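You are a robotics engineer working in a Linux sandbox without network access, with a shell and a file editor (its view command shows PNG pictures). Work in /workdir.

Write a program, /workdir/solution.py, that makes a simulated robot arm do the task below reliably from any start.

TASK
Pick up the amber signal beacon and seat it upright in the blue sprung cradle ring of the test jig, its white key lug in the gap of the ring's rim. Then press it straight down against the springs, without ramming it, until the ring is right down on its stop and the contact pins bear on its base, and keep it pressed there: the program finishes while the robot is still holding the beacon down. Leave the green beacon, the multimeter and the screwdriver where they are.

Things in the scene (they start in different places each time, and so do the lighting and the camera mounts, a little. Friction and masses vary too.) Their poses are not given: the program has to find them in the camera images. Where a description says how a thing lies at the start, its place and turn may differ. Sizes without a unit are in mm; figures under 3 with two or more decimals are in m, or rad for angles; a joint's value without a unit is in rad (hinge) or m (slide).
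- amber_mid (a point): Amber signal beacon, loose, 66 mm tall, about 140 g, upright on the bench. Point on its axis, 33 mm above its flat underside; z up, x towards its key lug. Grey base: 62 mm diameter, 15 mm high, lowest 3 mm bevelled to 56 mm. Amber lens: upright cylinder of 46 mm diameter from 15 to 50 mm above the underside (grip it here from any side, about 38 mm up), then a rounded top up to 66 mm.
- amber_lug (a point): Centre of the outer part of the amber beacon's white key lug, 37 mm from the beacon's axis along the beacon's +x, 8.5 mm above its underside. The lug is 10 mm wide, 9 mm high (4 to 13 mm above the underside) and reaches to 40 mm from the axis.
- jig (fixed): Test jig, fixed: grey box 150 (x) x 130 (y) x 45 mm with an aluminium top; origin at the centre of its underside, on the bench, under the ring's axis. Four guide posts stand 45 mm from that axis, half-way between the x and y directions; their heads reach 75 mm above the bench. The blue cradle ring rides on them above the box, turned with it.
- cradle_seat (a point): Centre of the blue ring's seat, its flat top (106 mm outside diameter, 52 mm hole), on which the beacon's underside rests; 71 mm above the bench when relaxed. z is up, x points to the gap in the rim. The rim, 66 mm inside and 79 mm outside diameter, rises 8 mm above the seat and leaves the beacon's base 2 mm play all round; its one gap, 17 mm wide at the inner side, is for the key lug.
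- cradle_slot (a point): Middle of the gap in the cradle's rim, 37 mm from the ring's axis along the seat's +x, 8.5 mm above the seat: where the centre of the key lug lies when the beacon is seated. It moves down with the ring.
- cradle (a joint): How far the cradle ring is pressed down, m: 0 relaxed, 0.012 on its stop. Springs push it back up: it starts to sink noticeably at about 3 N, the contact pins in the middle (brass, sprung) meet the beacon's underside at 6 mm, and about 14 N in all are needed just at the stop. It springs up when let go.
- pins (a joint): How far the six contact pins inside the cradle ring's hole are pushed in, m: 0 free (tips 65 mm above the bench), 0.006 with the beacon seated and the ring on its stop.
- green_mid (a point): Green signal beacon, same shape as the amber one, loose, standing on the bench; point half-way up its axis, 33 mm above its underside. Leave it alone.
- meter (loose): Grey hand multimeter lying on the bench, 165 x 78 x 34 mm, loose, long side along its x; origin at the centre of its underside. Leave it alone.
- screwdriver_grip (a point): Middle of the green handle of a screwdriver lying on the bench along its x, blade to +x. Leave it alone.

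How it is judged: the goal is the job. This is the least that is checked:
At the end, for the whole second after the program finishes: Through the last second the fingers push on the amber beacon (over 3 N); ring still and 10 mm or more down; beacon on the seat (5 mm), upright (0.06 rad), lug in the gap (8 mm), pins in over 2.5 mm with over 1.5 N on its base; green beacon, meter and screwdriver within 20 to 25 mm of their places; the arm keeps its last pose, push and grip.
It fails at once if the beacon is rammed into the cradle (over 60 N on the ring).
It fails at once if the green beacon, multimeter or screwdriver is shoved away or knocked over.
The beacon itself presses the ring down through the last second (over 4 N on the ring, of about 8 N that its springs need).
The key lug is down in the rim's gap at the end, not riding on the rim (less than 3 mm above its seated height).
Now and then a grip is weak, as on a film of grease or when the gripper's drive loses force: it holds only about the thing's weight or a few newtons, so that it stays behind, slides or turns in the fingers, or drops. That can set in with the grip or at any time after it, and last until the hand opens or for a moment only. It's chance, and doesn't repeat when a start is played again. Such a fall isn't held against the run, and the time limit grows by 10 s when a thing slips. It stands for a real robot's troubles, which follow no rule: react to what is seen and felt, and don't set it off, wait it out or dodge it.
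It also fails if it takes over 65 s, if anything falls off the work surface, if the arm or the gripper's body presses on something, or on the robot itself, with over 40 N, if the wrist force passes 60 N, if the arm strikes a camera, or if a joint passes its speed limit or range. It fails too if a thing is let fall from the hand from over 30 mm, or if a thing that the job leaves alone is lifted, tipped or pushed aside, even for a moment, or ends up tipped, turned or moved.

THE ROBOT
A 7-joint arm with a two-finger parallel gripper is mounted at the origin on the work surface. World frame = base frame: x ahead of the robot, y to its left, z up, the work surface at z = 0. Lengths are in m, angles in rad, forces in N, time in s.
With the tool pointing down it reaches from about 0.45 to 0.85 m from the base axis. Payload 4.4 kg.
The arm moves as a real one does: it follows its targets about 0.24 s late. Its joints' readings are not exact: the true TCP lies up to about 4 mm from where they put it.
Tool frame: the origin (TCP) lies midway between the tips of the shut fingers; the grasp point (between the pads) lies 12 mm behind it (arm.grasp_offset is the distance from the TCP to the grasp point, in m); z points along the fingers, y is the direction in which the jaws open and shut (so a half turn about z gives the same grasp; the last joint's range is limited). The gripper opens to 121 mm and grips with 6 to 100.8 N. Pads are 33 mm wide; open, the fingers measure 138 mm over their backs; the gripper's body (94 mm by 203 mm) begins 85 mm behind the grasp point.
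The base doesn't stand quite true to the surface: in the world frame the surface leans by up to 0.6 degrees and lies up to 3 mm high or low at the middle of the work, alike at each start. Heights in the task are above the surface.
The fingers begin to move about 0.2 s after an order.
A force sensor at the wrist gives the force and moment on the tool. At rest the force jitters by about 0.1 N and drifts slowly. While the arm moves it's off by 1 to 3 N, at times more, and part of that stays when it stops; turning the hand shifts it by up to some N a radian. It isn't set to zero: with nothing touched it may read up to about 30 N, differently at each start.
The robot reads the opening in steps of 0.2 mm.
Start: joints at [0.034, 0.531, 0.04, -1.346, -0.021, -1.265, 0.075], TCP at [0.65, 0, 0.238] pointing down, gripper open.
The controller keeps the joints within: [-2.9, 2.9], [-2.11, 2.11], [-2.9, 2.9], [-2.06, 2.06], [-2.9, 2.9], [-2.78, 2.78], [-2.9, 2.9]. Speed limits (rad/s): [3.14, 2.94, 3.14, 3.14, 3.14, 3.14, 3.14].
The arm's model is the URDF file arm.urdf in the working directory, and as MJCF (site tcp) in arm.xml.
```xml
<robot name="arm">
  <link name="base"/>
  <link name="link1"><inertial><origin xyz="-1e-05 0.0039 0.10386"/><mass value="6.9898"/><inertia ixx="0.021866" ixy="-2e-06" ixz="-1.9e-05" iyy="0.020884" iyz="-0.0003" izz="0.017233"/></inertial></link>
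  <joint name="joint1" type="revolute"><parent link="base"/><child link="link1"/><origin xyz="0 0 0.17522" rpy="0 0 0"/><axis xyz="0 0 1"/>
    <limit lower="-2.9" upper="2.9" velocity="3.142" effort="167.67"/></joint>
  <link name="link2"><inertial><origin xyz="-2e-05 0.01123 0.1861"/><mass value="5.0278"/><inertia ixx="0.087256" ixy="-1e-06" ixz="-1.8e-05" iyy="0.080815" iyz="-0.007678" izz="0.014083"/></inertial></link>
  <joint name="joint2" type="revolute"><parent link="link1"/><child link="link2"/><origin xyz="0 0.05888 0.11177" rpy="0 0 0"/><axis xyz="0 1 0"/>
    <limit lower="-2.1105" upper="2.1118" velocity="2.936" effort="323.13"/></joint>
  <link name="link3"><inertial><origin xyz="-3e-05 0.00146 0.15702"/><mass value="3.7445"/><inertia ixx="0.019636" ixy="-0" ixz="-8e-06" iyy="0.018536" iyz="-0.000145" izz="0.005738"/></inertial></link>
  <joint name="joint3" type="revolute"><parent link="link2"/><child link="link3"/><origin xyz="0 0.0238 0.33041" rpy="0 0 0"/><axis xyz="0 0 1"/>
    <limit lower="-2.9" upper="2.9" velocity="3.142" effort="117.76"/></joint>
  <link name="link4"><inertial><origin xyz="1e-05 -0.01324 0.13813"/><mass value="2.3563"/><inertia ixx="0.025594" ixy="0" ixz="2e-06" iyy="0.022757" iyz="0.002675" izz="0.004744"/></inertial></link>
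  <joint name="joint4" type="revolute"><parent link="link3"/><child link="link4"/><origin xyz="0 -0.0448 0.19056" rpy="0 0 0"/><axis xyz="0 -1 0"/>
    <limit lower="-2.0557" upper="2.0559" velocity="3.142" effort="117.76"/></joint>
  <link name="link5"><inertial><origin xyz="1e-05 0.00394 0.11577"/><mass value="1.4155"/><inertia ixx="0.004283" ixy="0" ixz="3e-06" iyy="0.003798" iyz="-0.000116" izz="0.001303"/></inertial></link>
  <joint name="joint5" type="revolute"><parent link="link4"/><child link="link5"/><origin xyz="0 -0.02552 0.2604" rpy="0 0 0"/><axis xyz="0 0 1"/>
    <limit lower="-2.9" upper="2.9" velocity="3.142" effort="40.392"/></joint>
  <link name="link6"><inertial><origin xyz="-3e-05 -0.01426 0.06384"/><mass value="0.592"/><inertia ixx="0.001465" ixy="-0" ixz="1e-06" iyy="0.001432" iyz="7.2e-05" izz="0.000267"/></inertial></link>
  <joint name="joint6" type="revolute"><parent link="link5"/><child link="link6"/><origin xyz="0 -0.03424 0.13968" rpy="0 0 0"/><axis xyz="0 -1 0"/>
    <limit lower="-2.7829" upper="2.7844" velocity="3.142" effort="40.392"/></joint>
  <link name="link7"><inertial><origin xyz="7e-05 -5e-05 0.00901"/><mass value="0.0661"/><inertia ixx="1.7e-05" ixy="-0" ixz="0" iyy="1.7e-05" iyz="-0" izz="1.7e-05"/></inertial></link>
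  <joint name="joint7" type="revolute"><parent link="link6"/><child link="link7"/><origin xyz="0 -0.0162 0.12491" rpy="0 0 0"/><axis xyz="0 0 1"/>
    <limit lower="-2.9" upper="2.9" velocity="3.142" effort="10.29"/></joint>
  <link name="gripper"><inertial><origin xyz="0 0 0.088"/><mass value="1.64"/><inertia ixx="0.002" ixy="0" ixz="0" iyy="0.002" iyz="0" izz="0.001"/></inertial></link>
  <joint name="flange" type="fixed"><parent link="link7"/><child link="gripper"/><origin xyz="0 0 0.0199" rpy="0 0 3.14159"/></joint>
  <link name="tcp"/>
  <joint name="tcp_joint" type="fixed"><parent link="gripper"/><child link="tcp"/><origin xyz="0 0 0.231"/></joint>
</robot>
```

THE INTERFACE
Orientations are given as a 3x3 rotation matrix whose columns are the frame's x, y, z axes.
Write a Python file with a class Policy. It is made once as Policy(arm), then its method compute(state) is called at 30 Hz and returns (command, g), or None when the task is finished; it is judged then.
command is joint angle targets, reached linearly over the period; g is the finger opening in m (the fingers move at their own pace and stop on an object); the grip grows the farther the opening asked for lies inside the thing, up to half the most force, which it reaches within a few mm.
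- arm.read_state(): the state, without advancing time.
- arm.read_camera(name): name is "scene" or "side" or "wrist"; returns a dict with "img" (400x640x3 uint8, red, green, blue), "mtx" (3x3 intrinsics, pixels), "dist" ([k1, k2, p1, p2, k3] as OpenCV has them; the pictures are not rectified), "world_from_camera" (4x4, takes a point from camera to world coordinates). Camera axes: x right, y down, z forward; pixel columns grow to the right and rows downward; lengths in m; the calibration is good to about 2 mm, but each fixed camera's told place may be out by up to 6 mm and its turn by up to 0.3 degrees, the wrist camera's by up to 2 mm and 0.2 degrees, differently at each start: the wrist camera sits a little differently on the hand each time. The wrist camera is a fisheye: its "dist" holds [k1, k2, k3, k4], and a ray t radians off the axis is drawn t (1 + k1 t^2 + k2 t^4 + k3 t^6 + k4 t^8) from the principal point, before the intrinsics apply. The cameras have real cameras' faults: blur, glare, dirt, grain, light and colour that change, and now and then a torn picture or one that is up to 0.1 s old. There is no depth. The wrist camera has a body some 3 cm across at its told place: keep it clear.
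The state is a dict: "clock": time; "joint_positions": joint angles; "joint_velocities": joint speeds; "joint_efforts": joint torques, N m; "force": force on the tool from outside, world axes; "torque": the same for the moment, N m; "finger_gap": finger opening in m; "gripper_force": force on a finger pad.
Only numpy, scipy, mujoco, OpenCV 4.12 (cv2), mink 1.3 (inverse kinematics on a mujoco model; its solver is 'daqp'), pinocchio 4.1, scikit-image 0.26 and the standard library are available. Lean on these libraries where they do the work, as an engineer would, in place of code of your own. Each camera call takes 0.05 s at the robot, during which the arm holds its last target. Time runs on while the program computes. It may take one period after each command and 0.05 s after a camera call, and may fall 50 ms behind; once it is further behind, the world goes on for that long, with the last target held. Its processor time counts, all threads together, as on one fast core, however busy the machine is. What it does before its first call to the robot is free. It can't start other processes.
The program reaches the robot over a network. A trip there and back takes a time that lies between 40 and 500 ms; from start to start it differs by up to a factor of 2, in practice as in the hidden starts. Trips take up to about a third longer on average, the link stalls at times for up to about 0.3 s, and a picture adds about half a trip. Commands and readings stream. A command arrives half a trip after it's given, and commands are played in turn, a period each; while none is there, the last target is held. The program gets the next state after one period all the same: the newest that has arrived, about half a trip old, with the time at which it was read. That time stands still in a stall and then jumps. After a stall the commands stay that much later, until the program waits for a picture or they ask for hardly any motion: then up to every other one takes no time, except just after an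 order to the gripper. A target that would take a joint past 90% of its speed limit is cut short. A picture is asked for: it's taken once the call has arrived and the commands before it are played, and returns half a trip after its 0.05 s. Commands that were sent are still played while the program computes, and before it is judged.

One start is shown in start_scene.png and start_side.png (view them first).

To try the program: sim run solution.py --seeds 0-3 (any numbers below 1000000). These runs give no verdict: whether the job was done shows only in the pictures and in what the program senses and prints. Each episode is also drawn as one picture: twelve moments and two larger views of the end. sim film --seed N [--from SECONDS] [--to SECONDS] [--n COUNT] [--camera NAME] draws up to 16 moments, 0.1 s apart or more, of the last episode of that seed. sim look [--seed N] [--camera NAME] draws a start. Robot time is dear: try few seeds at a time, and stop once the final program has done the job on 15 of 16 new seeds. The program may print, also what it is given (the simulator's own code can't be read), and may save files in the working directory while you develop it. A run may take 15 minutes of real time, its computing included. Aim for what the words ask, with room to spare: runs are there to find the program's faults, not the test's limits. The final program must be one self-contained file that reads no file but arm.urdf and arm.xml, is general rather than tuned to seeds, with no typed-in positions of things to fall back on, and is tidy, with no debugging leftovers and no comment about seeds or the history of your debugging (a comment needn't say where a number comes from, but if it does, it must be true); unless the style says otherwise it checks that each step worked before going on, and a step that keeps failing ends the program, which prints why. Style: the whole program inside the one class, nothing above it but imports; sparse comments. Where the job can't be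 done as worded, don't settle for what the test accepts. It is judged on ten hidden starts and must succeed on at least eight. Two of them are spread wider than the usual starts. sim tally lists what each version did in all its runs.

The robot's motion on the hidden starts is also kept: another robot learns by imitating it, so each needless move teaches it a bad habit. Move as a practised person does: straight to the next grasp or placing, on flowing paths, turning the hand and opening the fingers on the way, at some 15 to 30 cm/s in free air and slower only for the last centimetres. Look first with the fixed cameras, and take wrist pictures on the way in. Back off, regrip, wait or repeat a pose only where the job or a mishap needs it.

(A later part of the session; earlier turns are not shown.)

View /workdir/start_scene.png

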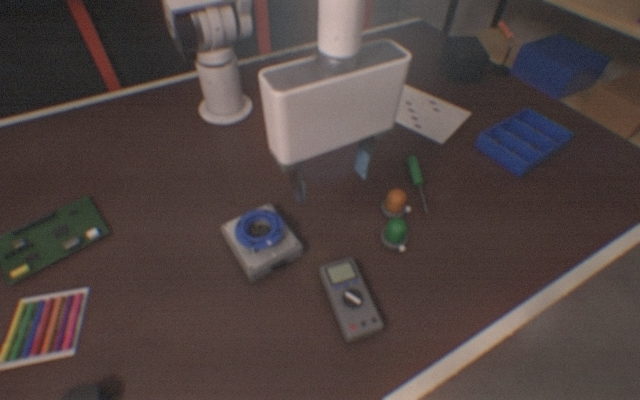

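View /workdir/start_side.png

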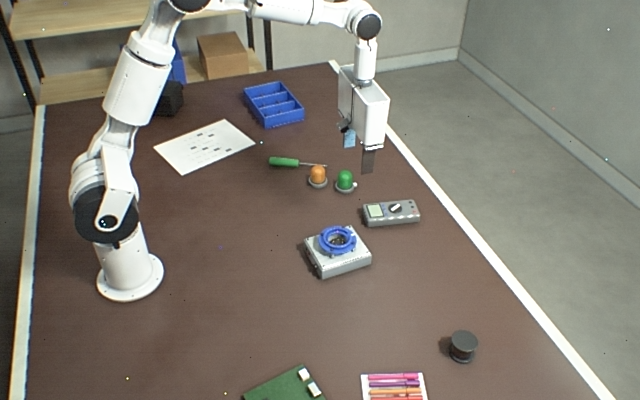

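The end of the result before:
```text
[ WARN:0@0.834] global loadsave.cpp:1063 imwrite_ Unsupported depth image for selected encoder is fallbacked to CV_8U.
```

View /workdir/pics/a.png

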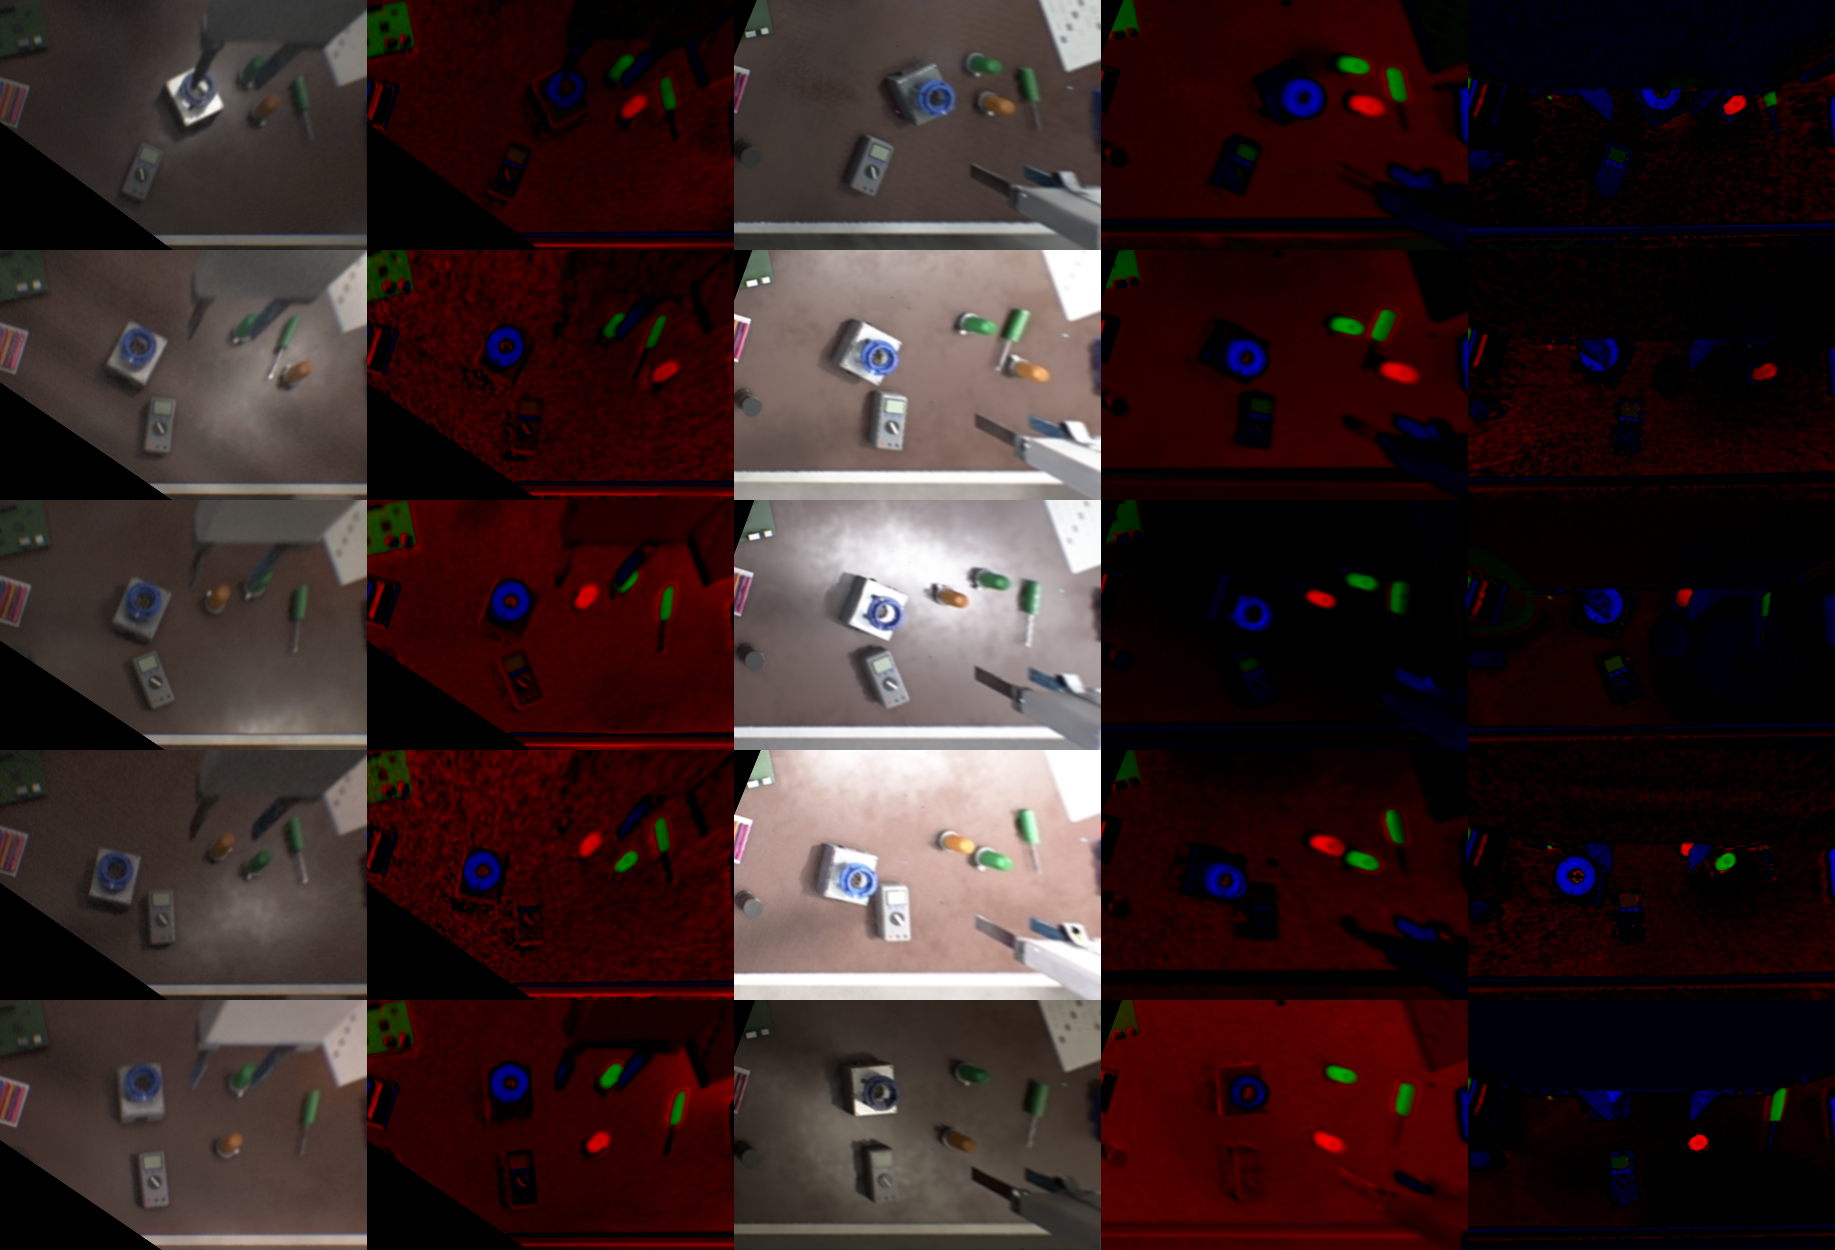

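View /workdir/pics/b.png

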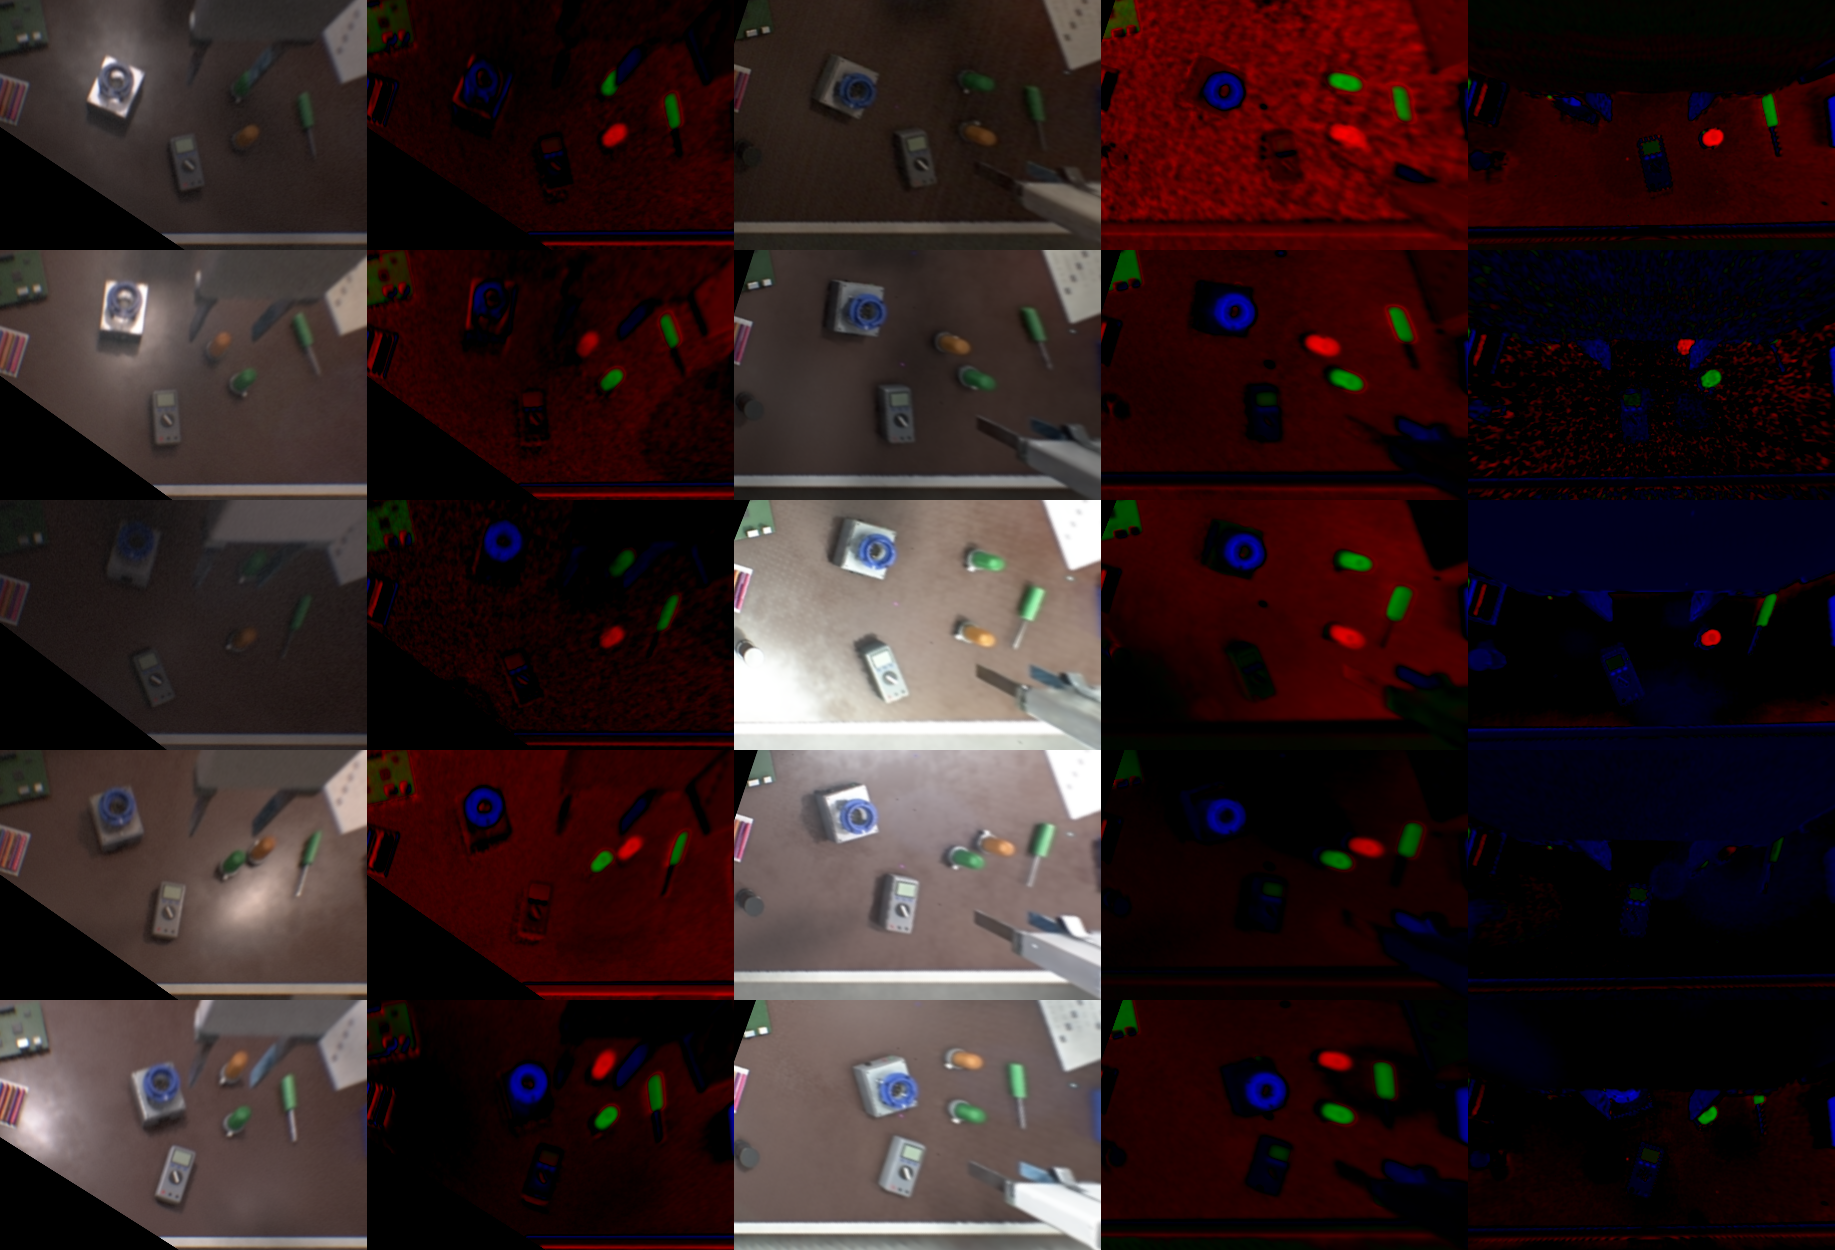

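```bash
cd /workdir; cat > dev/base.py <<'E'
import cv2
import mink
import mujoco
import numpy as np
from scipy.interpolate import BSpline
from scipy.spatial.transform import Rotation


class Policy:
    DT = 1 / 30
    def __init__(self, arm):
        cv2.setNumThreads(1)
        self.arm = arm
        self.model = mujoco.MjModel.from_xml_path("arm.xml")
        self.data = mujoco.MjData(self.model)
        self.config = mink.Configuration(self.model)
        self.reach = mink.FrameTask("tcp", "site", position_cost=1.0, orientation_cost=0.5)
        self.posture = mink.PostureTask(self.model, cost=[0, 0, 0.002, 0, 0, 0, 0])
        self.limits = [mink.ConfigurationLimit(self.model, min_distance_from_limits=0.03)]
        self.grid = np.dstack(np.meshgrid(np.arange(0.25, 0.98, 0.003), np.arange(-0.52, 0.52, 0.003), indexing="ij"))
        self.state = arm.read_state()
        self.config.update(self.state["joint_positions"])
        self.posture.set_target(self.state["joint_positions"])
        self.pos, rot = self.forward(self.state["joint_positions"])
        self.home_rot = rot
        self.yaw = 0.0
        self.opening = 0.121
        self.script = self.run()

    def compute(self, state):
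        self.state = state
        return next(self.script, None)

    def forward(self, q):
        self.data.qpos[:] = q
        mujoco.mj_kinematics(self.model, self.data)
        return self.data.site_xpos[0].copy(), self.data.site_xmat[0].reshape(3, 3).copy()

    def hand(self, yaw):
        c, s = np.cos(yaw), np.sin(yaw)
        return np.array([[c, s, 0], [s, -c, 0], [0, 0, -1.0]])

    def command(self, pos, yaw):
        self.pos, self.yaw = np.array(pos), yaw
        self.reach.set_target(mink.SE3.from_rotation_and_translation(mink.SO3.from_matrix(self.hand(yaw)), self.pos))
        for _ in range(2):
            v = mink.solve_ik(self.config, [self.reach, self.posture], self.DT, "daqp", damping=1e-5, limits=self.limits)
            self.config.integrate_inplace(v, self.DT)
        return self.config.q.copy(), self.opening

    def move(self, points, yaw, speed=0.28):
        pts = np.array([self.pos, *points]); n=len(pts)
        curve = BSpline([0]*n+[1]*n, pts, n-1)
        path = curve(np.linspace(0,1,100))
        s = np.r_[0, np.cumsum(np.linalg.norm(np.diff(path,axis=0),axis=1))]
        y0=self.yaw
        T = max(1.5*s[-1]/speed, 1.5*abs(yaw-y0)/1.8, .5)
        for t in np.linspace(0,1,int(T/self.DT)+1)[1:]:
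            u=t*t*(3-2*t)
            yield self.command([np.interp(u*s[-1],s,c) for c in path.T], y0+(yaw-y0)*u)

    def hold(self, t):
        for _ in range(round(t/self.DT)):
            yield self.command(self.pos, self.yaw)

    def project(self, view, points):
        pose, mtx, dist = view["world_from_camera"], view["mtx"], view["dist"]
        p = (points - pose[:3, 3]) @ pose[:3, :3]
        r = np.hypot(p[..., 0], p[..., 1]) + 1e-9
        if len(dist) == 4:
            t = np.arctan2(r, p[..., 2])
            scale = t * np.polyval([*dist[::-1], 1], t * t) / r
        else:
            scale = np.polyval([dist[4], dist[1], dist[0], 1], (r / p[..., 2]) ** 2) / p[..., 2]
        return p[..., :2] * scale[..., None] * mtx.diagonal()[:2] + mtx[:2, 2]

    def look(self, name):
        view = self.arm.read_camera(name)
        return self.layers(view)

    def layers(self, view):
        img = cv2.GaussianBlur(view["img"].astype(np.float32), (0, 0), 0.7)
        r, g, b = cv2.split(img)
        level = cv2.max(cv2.max(r, g), b) + 20
        view.update(rgb=img, amber=cv2.min(r - b, 2.2 * (g - b)) / level, blue=(b - cv2.max(r, g)) / level, green=(g - cv2.max(r, b)) / level, white=cv2.min(cv2.min(r,g),b))
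        return view

    def sample(self, view, layer, points):
        uv = self.project(view, points).astype(np.float32)
        return cv2.remap(view[layer], uv, None, cv2.INTER_LINEAR, borderMode=cv2.BORDER_REPLICATE)

    def spot(self, views, layer, z, inner, outer):
        r = np.hypot(*np.mgrid[-24:25, -24:25]) * 0.003
        on = ((r >= inner) & (r < outer)) * 1.0
        off = ((r < inner - .005) | ((r > outer + .005) & (r<0.072))) * 1.0
        kernel = cv2.GaussianBlur(on / on.sum() - off / off.sum(), (0,0), 1.5)
        pts = np.dstack([self.grid, np.full(self.grid.shape[:2], z)])
        sc = sum(cv2.filter2D(self.sample(v, layer, pts).clip(0), -1, kernel) for v in views)/len(views)
        i = np.unravel_index(sc.argmax(), sc.shape)
        return self.grid[i], sc[i]

    def polar(self, c, r, a, z):
        r,a=np.broadcast_arrays(r,a)
        return np.stack([c[0]+r*np.cos(a),c[1]+r*np.sin(a),z+0*r],-1)

    def mark(self, views, c, radii, z):
        a=np.radians(np.arange(-180,180,3.))
        tot=0
        for v in views:
            w=self.sample(v,'white',self.polar(c,np.array(radii)[:,None],a[None],z)).mean(0)
            w=np.log(w+10)
            w=w-np.maximum(np.roll(w,7),np.roll(w,-7))
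            tot=tot+w.clip(0)
        return a[tot.argmax()],tot.max()
E
cat > dev/run1.py <<'E'

    def run(self):
        import pickle,time
        log={'views':[], 'tr':[]}; self.log=log
        def L(n,tag):
            v=self.arm.read_camera(n); log['views'].append((tag,dict(v),self.pos.copy(),self.yaw)); return self.layers(v)
        def rec(g):
            for c in g:
                log['tr'].append((self.state,self.pos.copy(),self.yaw,c)); yield c
        vs=[L('scene','0'),L('side','0')]
        b,s=self.spot(vs,'amber',.039,0,.024); j,s2=self.spot(vs,'blue',.074,.027,.052)
        lug,s3=self.mark(vs,b,[.035,.038],.01); gap,s4=self.mark(vs,j,[.042,.048],.071)
        print(b,s,j,s2,lug,s3,gap,s4,self.home_rot.round(2))
        log.update(b=b,j=j,lug=lug,gap=gap)
        y=np.clip(lug,-2.6,2.6); d=np.array([np.cos(y),np.sin(y)])
        self.opening=.08
        yield from rec(self.move([[*(b-.015*d),.11]],y))
        L('wrist','h0')
        yield from rec(self.hold(.5))
        L('wrist','h1')
        yield from rec(self.move([[*b,.08],[*b,.0265]],y))
        yield from rec(self.hold(.5))
        L('wrist','g0')
        self.opening=.03
        yield from rec(self.hold(1.2))
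        L('wrist','g1')
        y2=gap+y-lug;d=np.array([np.cos(y2),np.sin(y2)])
        yield from rec(self.move([[*b,.19],[*b,.19],[*(j-.03*d),.16]],y2))
        yield from rec(self.hold(.6))
        L('wrist','j0')
        yield from rec(self.move([[*j,.125]],y2))
        yield from rec(self.hold(.6))
        L('wrist','j1');L('scene','j1');L('side','j1')
        pickle.dump(log,open(f'data/r{time.time():.3f}.pkl','wb'))
E
cat dev/base.py dev/run1.py > dev/t1.py
cat > dev/c2.py <<'E'
import sys;sys.path.insert(0,'dev')
import pickle,glob,numpy as np,time
from t1 import Policy
class A:
    def read_state(s): return d['st']
for f in sorted(glob.glob('data/p*.pkl')):
    d=pickle.load(open(f,'rb'));self=Policy(A());t=time.process_time()
    vs=[self.layers(d[n]) for n in('scene','side')]
    b,s=self.spot(vs,'amber',.039,0,.024); j,s2=self.spot(vs,'blue',.074,.027,.052)
    lug,s3=self.mark(vs,b,[.035,.038],.01); gap,s4=self.mark(vs,j,[.042,.048],.071)
    print(b,j,np.round([s,s2,np.degrees(lug),s3,np.degrees(gap),s4,time.process_time()-t],2))
print(self.home_rot.round(3))
E
python dev/c2.py
```

```text
[0.565 0.251] [0.532 0.023] [ 0.29  0.17  6.    0.88 27.    0.76  0.11]
[0.613 0.338] [ 0.559 -0.145] [ 2.80e-01  2.40e-01 -1.68e+02  4.90e-01 -2.40e+01  1.25e+00  1.20e-01]
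[0.544 0.107] [ 0.577 -0.127] [ 3.40e-01  2.30e-01 -1.53e+02  8.50e-01 -2.10e+01  7.00e-01  1.00e-01]
[0.529 0.119] [ 0.628 -0.208] [  0.33   0.22  90.     0.31 -12.     0.86   0.09]
[0.676 0.14 ] [ 0.523 -0.133] [ 0.31  0.15 66.    0.75 12.    0.52  0.1 ]
[0.652 0.194] [ 0.511 -0.211] [ 3.00e-01  1.50e-01  1.35e+02  5.80e-01 -1.50e+01  7.20e-01  1.00e-01]
[0.532 0.113] [ 0.424 -0.181] [ 2.80e-01  1.70e-01  1.08e+02  4.80e-01 -3.00e+00  9.70e-01  9.00e-02]
[0.658 0.188] [ 0.4   -0.151] [  0.27   0.22 -63.     1.12 -12.     0.77   0.1 ]
[0.538 0.242] [ 0.445 -0.205] [ 3.0e-01  2.0e-01 -1.8e+02  6.3e-01  2.1e+01  8.0e-01  9.0e-02]
[0.436 0.161] [ 0.52  -0.082] [  0.34   0.21 -45.     0.56  24.     0.67   0.09]
[[ 1.  0.  0.]
 [ 0. -1.  0.]
 [ 0. -0. -1.]]
```

```bash
cd /workdir; sim run dev/t1.py --seeds 0,1,6 ; ls data pics
cat > dev/m2.py <<'E'
import pickle,glob,cv2,numpy as np
rows=[]
for f in sorted(glob.glob('data/r*.pkl')):
    L=pickle.load(open(f,'rb'))
    rows.append(np.hstack([cv2.resize(v['img'][130:290,215:405,::-1],None,fx=2.6,fy=2.6,interpolation=cv2.INTER_CUBIC) for t,v,_,_ in L['views'] if len(v['dist'])==4 and t in('h1','g1','j0','j1')]))
cv2.imwrite('pics/a.png',np.vstack(rows))
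E
python dev/m2.py
```

View /workdir/pics/a.png

```text
seed 0: ran (13.44 s)
  peaks (forces smoothed over 0.04 s; joint_speed as a share of its limit): {'wrist_N': 1.98, 'joint_speed': 0.67}
  printed:
    [0.613 0.338] 0.27857453 [ 0.559 -0.145] 0.24092217 -2.9321531433504737 0.48675442 -0.4188790204786391 1.2523065 [[ 1.  0. -0.]
     [ 0. -1.  0.]
     [-0. -0. -1.]]
seed 1: ran (12.2 s)
  peaks (forces smoothed over 0.04 s; joint_speed as a share of its limit): {'wrist_N': 2.28, 'joint_speed': 0.21}
  printed:
    [0.565 0.251] 0.28758097 [0.532 0.023] 0.16817844 0.10471975511965978 0.87872934 0.47123889803846897 0.75752115 [[ 1.  0. -0.]
     [ 0. -1.  0.]
     [-0. -0. -1.]]
seed 6: ran (12.77 s)
  peaks (forces smoothed over 0.04 s; joint_speed as a share of its limit): {'wrist_N': 1.98, 'joint_speed': 0.49}
  printed:
    [0.532 0.113] 0.27523017 [ 0.424 -0.181] 0.17363158 1.8849555921538759 0.48329163 -0.05235987755982989 0.966481 [[ 1.  0. -0.]
     [ 0. -1.  0.]
     [-0. -0. -1.]]
seed 0 drawn, picture: /workdir/pics/film_13_0.png
seed 1 drawn, picture: /workdir/pics/film_13_1.png
seed 6 drawn, picture: /workdir/pics/film_13_6.png
3 run
data:
p1799217331.978.pkl
p1799217333.045.pkl
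p1799217350.340.pkl
p1799217351.340.pkl
p1799217351.828.pkl
p1799217352.090.pkl
p1799217356.688.pkl
p1799217357.821.pkl
p1799217358.275.pkl
p1799217358.446.pkl
r1799217544.620.pkl
r1799217545.467.pkl
r1799217546.140.pkl

pics:
a.png
b.png
film_13_0.png
film_13_1.png
film_13_6.png
look_1.png
look_2.png
m_scene.png
m_side.png
```

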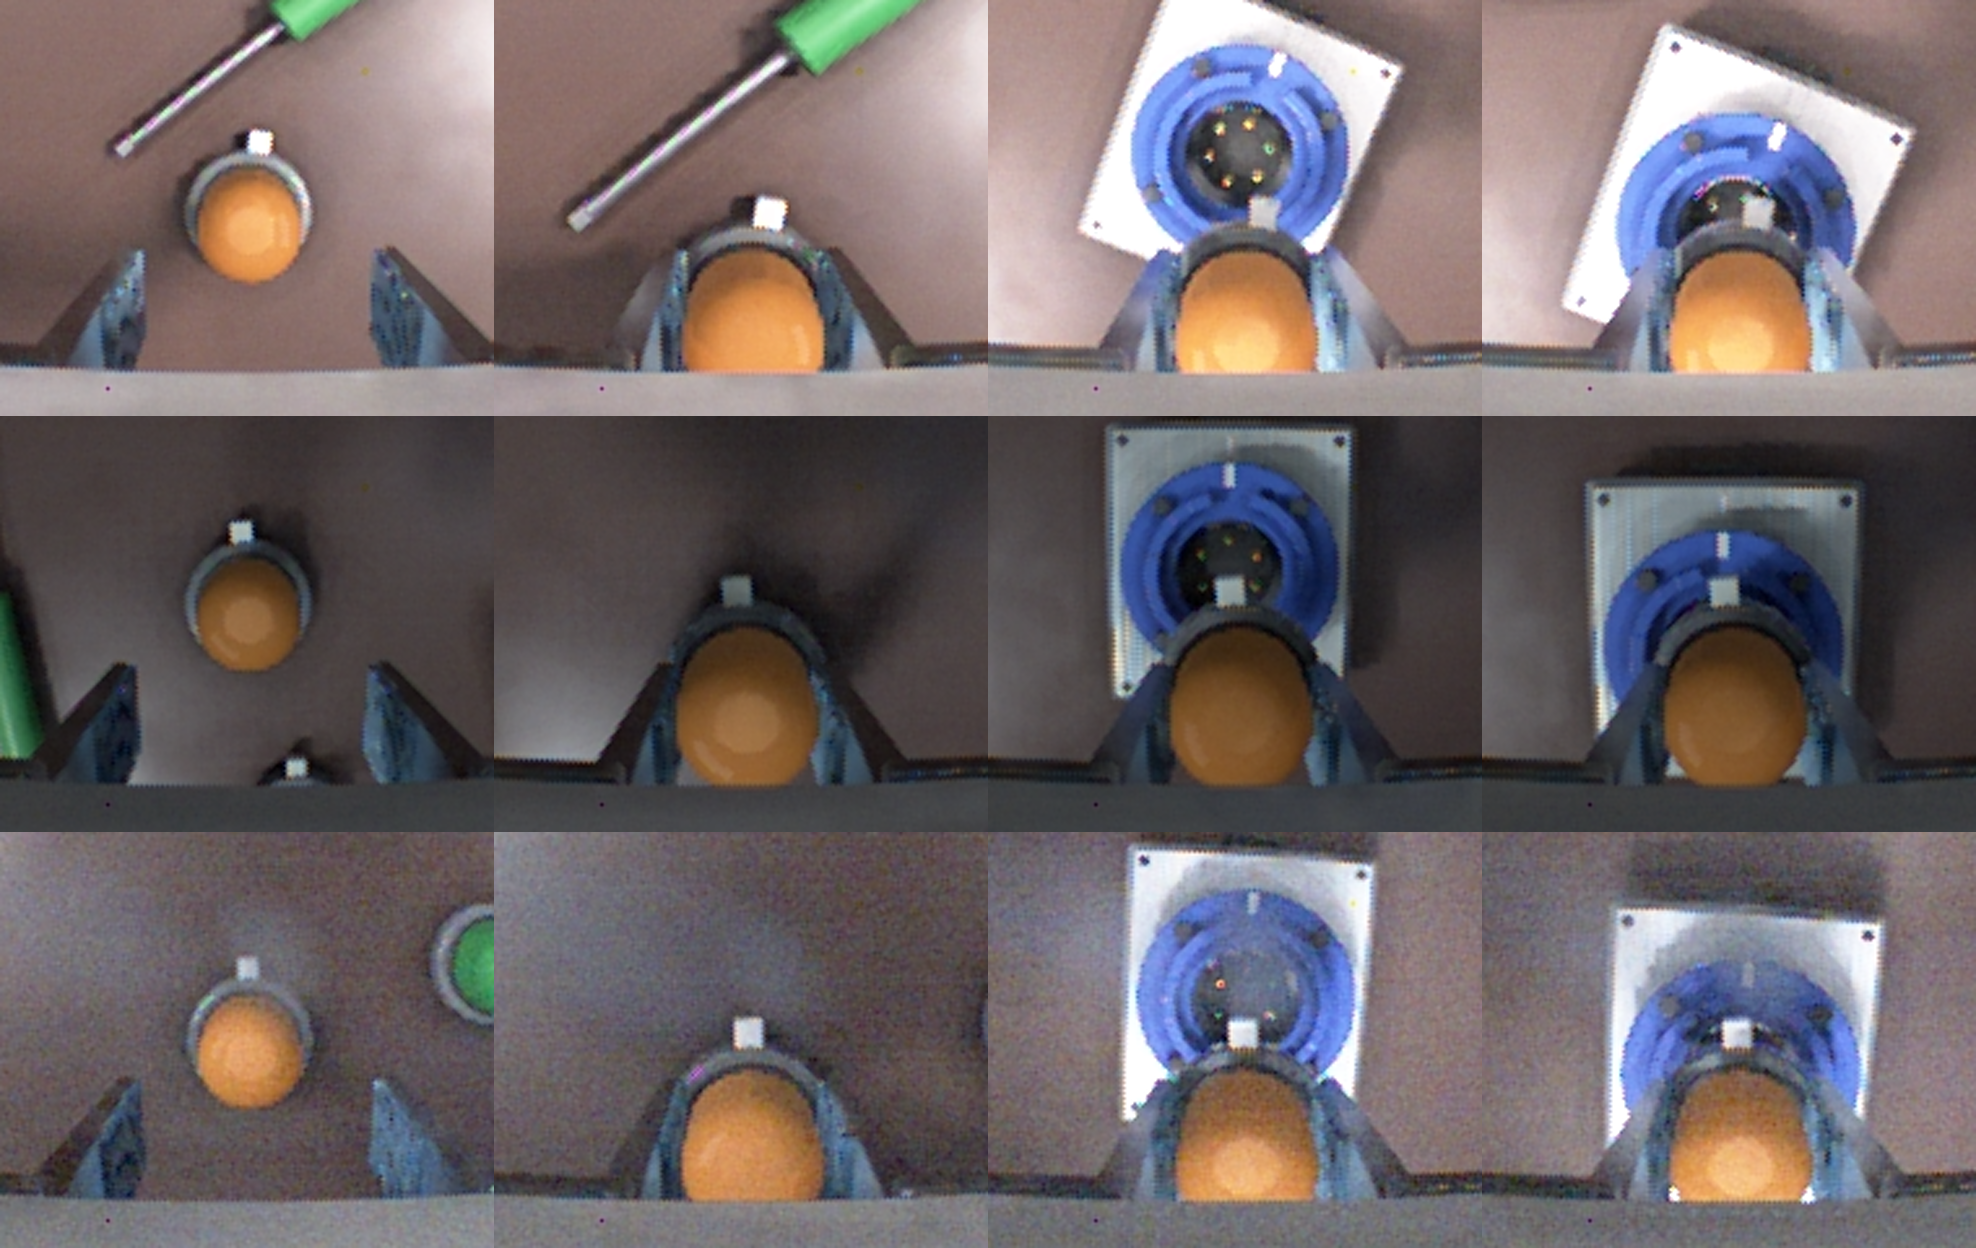

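View /workdir/pics/film_13_0.png

```bash
cd /workdir; python -c "import matplotlib" ; cat > dev/tr.py <<'E'
import sys;sys.path.insert(0,'dev')
import pickle,glob,numpy as np,time
from t1 import Policy
np.set_printoptions(precision=1,suppress=True,linewidth=200)
class A:
    def read_state(s): return L['tr'][0][0]
fs=sorted(glob.glob('data/r*.pkl'))
L=pickle.load(open(fs[0],'rb'));P=Policy(A())
for st,pos,yaw,c in L['tr'][::4]:
    p,R=P.forward(st['joint_positions'])
    print('%.2f'%st['clock'],pos*1e3,(p-pos)*1e3,'%.2f'%yaw,st['force'],st['torque']*100,'%.1f %.1f'%(st['finger_gap']*1e3,st['gripper_force']))
np.set_printoptions(precision=2)
for f in fs:
  L=pickle.load(open(f,'rb'))
  for t,v,pos,yaw in L['views']:
    if len(v['dist'])==4:
        T=v['world_from_camera'];H=P.hand(yaw);print(t,H.T@(T[:3,3]-pos)*1e3,(H.T@T[:3,2])*1e3,(H.T@T[:3,0])*1e3)
E
python dev/tr.py
```

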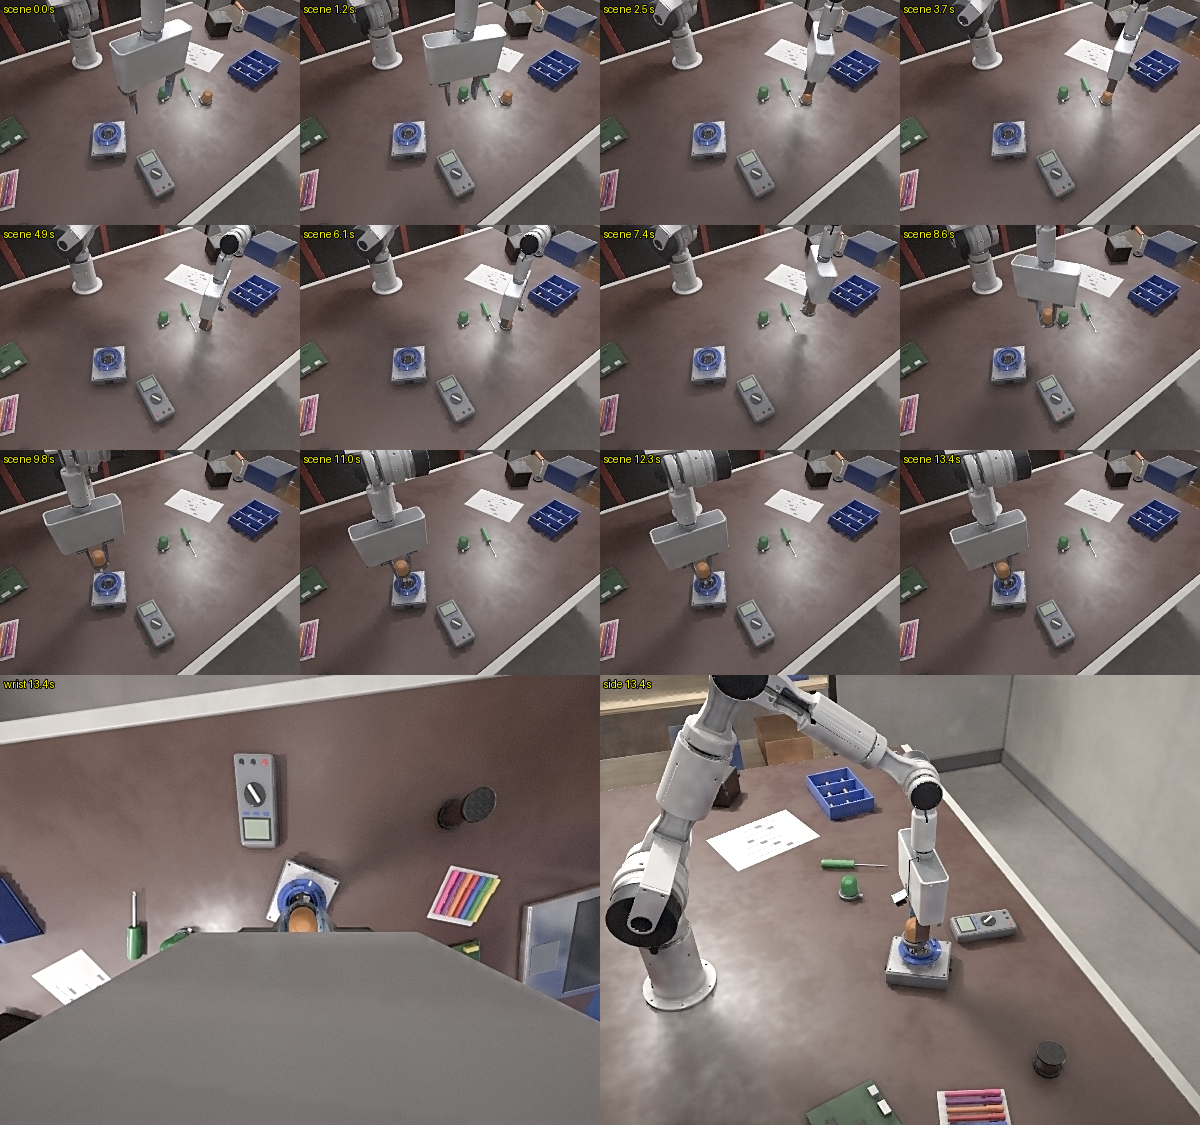

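```text
0.00 [650.    0.4 238.4] [ 0.  -0.2  0.1] -0.00 [  3.2   6.2 -10.4] [11.  -8.4 -1.9] 121.0 0.0
0.54 [649.6   5.9 236.3] [ 0.4 -5.8  2.2] -0.04 [  3.2   6.3 -10.4] [10.7 -7.7 -0.8] 121.0 0.0
0.68 [648.7  18.2 231.8] [  1.3 -18.    6.7] -0.14 [  3.    6.3 -10.2] [12.1 -7.8 -2.8] 121.0 0.0
0.81 [647.5  36.1 225.1] [  2.8 -34.4  13.4] -0.27 [  2.8   5.5 -10.2] [ 6.1 -9.5 -1.3] 114.4 0.0
0.94 [645.9  58.7 216.7] [  4.3 -50.7  20.1] -0.44 [  2.9   4.7 -10.7] [ 5.  -8.2 -0.8] 93.8 0.0
1.07 [644.1  85.  206.9] [  5.4 -64.9  25.5] -0.64 [  3.4   6.6 -10. ] [ 6.2 -7.2  1.3] 81.0 0.0
1.21 [642.  114.2 196.1] [  6.4 -76.5  29.8] -0.86 [  4.8   6.8 -10.7] [ 6.8 -7.   0.9] 80.1 0.0
1.34 [639.9 145.1 184.6] [  7.2 -85.1  33.1] -1.09 [  3.4   6.2 -12. ] [ 8. -6.  1.] 80.1 0.0
1.48 [637.6 176.9 172.7] [  7.8 -90.8  35.3] -1.33 [ 4.6  5.6 -9.8] [ 7.8 -7.8  0.8] 79.9 0.0
1.61 [635.4 208.6 161. ] [  8.1 -93.7  36.5] -1.57 [ 4.7  6.9 -9.2] [ 9.5 -6.7  3.2] 79.9 0.0
1.73 [633.3 239.2 149.6] [  8.3 -95.6  37.2] -1.80 [  6.    5.7 -10.3] [11.4 -7.1  4.3] 79.9 0.0
1.88 [631.3 267.7 139. ] [  7.1 -91.1  34.9] -2.01 [  5.3   3.9 -10.3] [12.5 -3.5  3.4] 79.9 0.0
2.01 [629.5 293.2 129.5] [  6.7 -85.3  32.7] -2.20 [  5.8   3.  -10.4] [16.1 -6.4  4.3] 79.9 0.0
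2.14 [628.  314.7 121.5] [  6.  -76.6  29.4] -2.37 [  3.6   4.6 -10.1] [16.9 -5.3  2.6] 79.9 0.0
2.27 [626.9 331.3 115.4] [  5.1 -65.5  25.1] -2.49 [ 5.7  3.8 -9.9] [18.  -5.   3.8] 79.9 0.0
2.41 [626.1 342.  111.4] [  3.7 -50.4  19.8] -2.57 [  5.3   2.8 -10.9] [16.7 -7.6  6.4] 79.9 0.0
2.54 [625.9 345.7 110. ] [  1.8 -32.7  12.5] -2.60 [  2.3   2.8 -10.1] [21.8 -7.2  3.8] 79.9 0.0
2.92 [625.9 345.7 110. ] [-0.5 -4.3 -1.5] -2.60 [  4.2   2.6 -10.8] [22.1 -7.   3.5] 79.9 0.0
3.04 [625.9 345.7 110. ] [-0.4 -1.  -0.6] -2.60 [  3.4   2.4 -10.2] [19.6 -5.7  4.3] 79.9 0.0
3.18 [625.9 345.7 110. ] [ 0.1 -0.4  0.5] -2.60 [  3.6   2.  -10.6] [16.5 -8.7  4.5] 79.9 0.0
3.32 [625.4 345.5 109. ] [ 0.8 -0.3  1.5] -2.60 [  3.7   1.8 -10.6] [16.5 -6.7  4.6] 79.9 0.0
3.70 [619.2 341.7  89.3] [ 6.8  3.9 20.8] -2.60 [  3.5   2.1 -10.5] [14.8 -6.5  3.9] 79.9 0.0
3.83 [614.2 338.7  56.6] [11.7  7.  53.4] -2.60 [  3.6   2.3 -10.3] [18.2 -8.   3.6] 79.9 0.0
3.97 [613.  338.   30.7] [11.4  6.1 72.5] -2.60 [ 3.7  2.2 -9.3] [17.7 -9.9  2.4] 79.9 0.0
4.10 [613.  338.   26.5] [ 6.2  4.5 56.9] -2.60 [ 3.7  1.6 -9.5] [15.  -4.4  4.5] 79.9 0.0
4.23 [613.  338.   26.5] [ 2.2  2.8 30.8] -2.60 [  3.4   1.1 -10.5] [12.9 -5.7  4.3] 79.9 0.0
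4.37 [613.  338.   26.5] [-0.3  1.5 11. ] -2.60 [  2.7   2.4 -12.3] [16.7 -3.5  4.4] 79.9 0.0
4.50 [613.  338.   26.5] [-0.1  0.6  3.8] -2.60 [  3.7   2.1 -10.9] [14.4 -4.3  2.7] 79.9 0.0
4.88 [613.  338.   26.5] [0.2 0.1 0.6] -2.60 [  3.5   2.  -10.4] [15.6 -5.1  2.8] 79.9 0.0
5.01 [613.  338.   26.5] [0.1 0.  0.3] -2.60 [  3.6   2.1 -10.5] [15.7 -4.5  1.7] 79.9 0.0
5.13 [613.  338.   26.5] [0.1 0.  0.1] -2.60 [  3.3   2.  -10.5] [16.6 -6.5  4. ] 79.9 0.0
5.28 [613.  338.   26.5] [0. 0. 0.] -2.60 [  3.4   2.1 -10.4] [15.9 -6.2  3.5] 63.4 0.0
5.41 [613.  338.   26.5] [ 0. -0.  0.] -2.60 [ 3.2  2.5 -9.6] [15.9 -7.6  3.5] 45.1 50.4
5.54 [613.  338.   26.5] [ 0.  -0.1  0. ] -2.60 [ 3.4  2.1 -9.9] [13.9 -5.6  4. ] 45.1 50.4
5.67 [613.  338.   26.5] [ 0.1 -0.1  0. ] -2.60 [ 3.6  2.1 -9.9] [13.3 -9.1  3.9] 45.3 24.9
5.81 [613.  338.   26.5] [ 0.1 -0.1  0. ] -2.60 [  3.7   2.3 -10.2] [10.5 -9.7  3.9] 45.3 24.4
5.94 [613.  338.   26.5] [ 0.1 -0.   0. ] -2.60 [  3.6   2.1 -10.2] [ 12.7 -10.2   2.9] 45.3 24.4
6.31 [613.  338.   28.2] [ 0.1 -0.1 -1.7] -2.59 [  3.5   2.1 -10.2] [ 11.4 -11.1   3. ] 45.3 24.4
6.45 [613.  338.   35.7] [ 0.1 -0.1 -9.2] -2.56 [  3.5   2.1 -10.1] [ 11.4 -10.5   3.5] 45.3 24.4
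6.58 [613.  337.9  48.6] [  0.1  -0.1 -22.2] -2.51 [  3.9   2.5 -10.1] [ 22.6 -17.3   3.8] 45.3 24.4
6.72 [612.9 337.7  66.4] [ -0.8  -0.4 -37.7] -2.43 [  3.9   1.7 -11.9] [15.8 -4.6  3.5] 45.3 24.4
6.85 [612.7 336.5  88.4] [ -0.4   1.1 -51.6] -2.34 [  4.5   2.  -11.3] [16.7 -5.3  4.1] 45.3 24.4
6.97 [612.  332.4 114. ] [  0.1   4.9 -65.8] -2.23 [  3.9   2.1 -11.7] [16.8 -6.   4.2] 45.3 24.4
7.12 [609.9 320.4 140.2] [  1.3  16.6 -74.5] -2.11 [  3.4   3.  -11.5] [14.9 -7.6  2.4] 45.3 24.4
7.25 [605.6 295.7 159.4] [  5.1  40.8 -71.4] -1.97 [  3.6   3.5 -13. ] [18.2 -7.   3.3] 45.3 24.4
7.38 [600.  263.5 169.1] [ 10.9  67.7 -55.4] -1.83 [  4.2   3.9 -11. ] [23.6 -7.9  4.5] 45.3 24.4
7.52 [593.9 228.6 173.5] [ 15.6  88.4 -35.6] -1.68 [  4.8   3.9 -11.1] [25.6 -7.3  5.9] 45.3 24.4
7.65 [587.6 192.3 175.1] [ 18.4 100.7 -19.3] -1.52 [  3.5   3.2 -11.3] [21.1 -6.4  5.4] 45.3 24.4
7.78 [581.1 155.3 175.2] [ 19.3 106.6  -8.6] -1.36 [  5.3   4.6 -11.3] [16.8 -4.1  5.4] 45.3 24.4
7.92 [574.6 118.3 174.3] [ 20.1 109.3  -2.1] -1.20 [ 4.4  6.3 -9.8] [16.6 -5.8  6.3] 45.3 24.4
8.05 [568.3  81.8 172.9] [ 20.5 109.6   1.7] -1.05 [  4.4   4.8 -12.6] [15.  -6.5  3.3] 45.3 24.4
8.18 [562.1  46.3 171.2] [ 20.8 110.7   3.9] -0.90 [  3.8   5.4 -11.2] [12.3 -3.9  4. ] 45.3 24.4
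8.32 [556.1  12.3 169.4] [ 19.9 105.6   5.1] -0.75 [  4.6   3.7 -11.3] [12.2 -5.7  5.7] 45.3 24.4
8.45 [550.5 -19.7 167.5] [ 19.1 101.5   5.7] -0.61 [  3.1   4.4 -11.1] [10.8 -6.8  2.8] 45.3 24.4
8.57 [545.4 -49.1 165.8] [18.4 98.   5.9] -0.49 [  5.1   4.6 -13. ] [ 9.1 -6.4  2.1] 45.3 24.4
8.70 [540.8 -75.4 164.2] [17.4 92.7  5.8] -0.37 [  4.4   3.9 -11.1] [10.  -5.8  1.9] 45.3 24.4
8.84 [536.8 -98.1 162.8] [15.4 81.8  5.2] -0.28 [  3.6   5.7 -12.5] [ 8.7 -6.8  0.5] 45.3 24.4
8.98 [ 533.6 -116.7  161.6] [13.1 69.5  4.5] -0.20 [  3.7   5.  -10.5] [ 8.5 -6.6  1.4] 45.3 24.4
9.12 [ 531.2 -130.6  160.7] [10.8 57.3  3.8] -0.14 [  3.2   4.9 -10.9] [ 7.1 -8.3  0.3] 45.3 24.4
9.23 [ 529.6 -139.4  160.2] [ 8.8 46.1  3.4] -0.10 [  3.5   6.  -12.2] [ 7.2 -6.4  0.1] 45.3 24.4
9.38 [ 529.1 -142.4  160. ] [ 5.6 28.1  2.7] -0.09 [  3.5   5.4 -10.9] [ 8.3 -8.3 -0.2] 45.3 24.4
9.45 [ 529.1 -142.4  160. ] [ 4.  20.7  2.2] -0.09 [  3.6   5.9 -10.9] [ 5.3 -7.6 -0. ] 45.3 24.4
9.65 [ 529.1 -142.4  160. ] [0.4 6.  0.7] -0.09 [  3.8   5.1 -11.4] [ 6.2 -5.6 -0.1] 45.3 24.4
9.78 [ 529.1 -142.4  160. ] [-0.1  2.3  0.4] -0.09 [  3.4   6.  -11.6] [ 8.9 -8.8 -0.8] 45.3 24.4
9.92 [ 529.1 -142.4  160. ] [0.  1.1 0.2] -0.09 [  3.3   6.3 -11.7] [10.3 -7.5  0.8] 45.3 24.4
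10.30 [ 530.6 -142.5  158.3] [-1.4  0.4  1.7] -0.09 [  3.4   6.1 -11.3] [11.9 -9.5  0.4] 45.3 24.4
10.43 [ 539.6 -143.3  147.7] [-10.5   1.   12.3] -0.09 [  3.5   6.1 -11.5] [12.6 -8.  -1.8] 45.3 24.4
10.56 [ 551.3 -144.3  134.1] [-21.8   1.9  25.7] -0.09 [  3.1   6.4 -11. ] [13.3 -4.  -1.4] 45.3 24.4
10.69 [ 558.6 -145.   125.4] [-25.6   1.9  30.8] -0.09 [  3.6   6.  -10. ] [12.3 -3.4 -0.8] 45.3 24.4
10.82 [ 559. -145.  125.] [-18.2   0.2  21.5] -0.09 [  3.    5.  -11.5] [10.9 -6.7 -0.7] 45.3 24.4
10.96 [ 559. -145.  125.] [-9.3 -0.4  9.7] -0.09 [  4.6   6.1 -12.5] [ 11.9 -14.3  -2.2] 45.3 24.4
11.10 [ 559. -145.  125.] [-3.6 -0.   2.3] -0.09 [  3.6   5.6 -12.4] [ 10.9 -13.1  -1.8] 45.3 24.4
11.23 [ 559. -145.  125.] [-1.1  0.3  1. ] -0.09 [  3.3   6.6 -11.6] [ 11.2 -10.1  -0.9] 45.3 24.4
h0 [  82.68  -28.93 -212.83] [-219.93   28.52  975.1 ] [ 98.01 995.16  -7.  ]
h1 [  76.07   -5.56 -210.48] [-229.9     0.84  973.21] [  -1.49 1000.     -1.22]
g0 [  75.72   -4.97 -211.66] [-230.45    0.21  973.08] [  -0.97 1000.     -0.44]
g1 [  75.97   -5.02 -210.24] [-229.52    0.25  973.3 ] [  -0.97 1000.     -0.49]
j0 [  76.01   -5.5  -210.23] [-229.46    0.52  973.32] [  -0.6  1000.     -0.67]
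j1 [  75.94   -5.45 -210.78] [-228.74    0.28  973.49] [  -0.22 1000.     -0.33]
h0 [  81.23   13.33 -220.11] [-229.06   -1.38  973.41] [ -7.09 999.97  -0.25]
h1 [  76.11   -4.74 -210.34] [-229.19    0.53  973.38] [  -1.02 1000.     -0.78]
g0 [  76.14   -5.08 -211.98] [-227.99   -0.06  973.66] [  -0.95 1000.     -0.16]
g1 [  76.05   -4.78 -210.27] [-229.24    0.53  973.37] [  -1.25 1000.     -0.84]
j0 [  76.4    -5.51 -210.25] [-229.45    0.54  973.32] [  -0.33 1000.     -0.63]
j1 [  75.9    -5.12 -210.74] [-228.81    0.54  973.47] [  -0.74 1000.     -0.72]
h0 [  66.97   12.   -220.55] [-227.18  -30.34  973.38] [-140.43  990.09   -1.91]
h1 [  75.9    -5.08 -210.15] [-229.46   -0.01  973.32] [  -1.35 1000.     -0.3 ]
g0 [  75.61   -4.76 -211.69] [-229.87    1.54  973.22] [  -1.69 1000.     -1.99]
g1 [  76.1    -4.96 -210.22] [-229.46    0.62  973.32] [  -0.8  1000.     -0.82]
j0 [  76.2    -5.51 -210.28] [-229.31    0.67  973.35] [   0.35 1000.     -0.6 ]
j1 [  75.7    -4.7  -210.72] [-228.87    0.47  973.46] [  -1.61 1000.     -0.86]
Traceback (most recent call last):
  File "<string>", line 1, in <module>
    import matplotlib
ModuleNotFoundError: No module named 'matplotlib'
```

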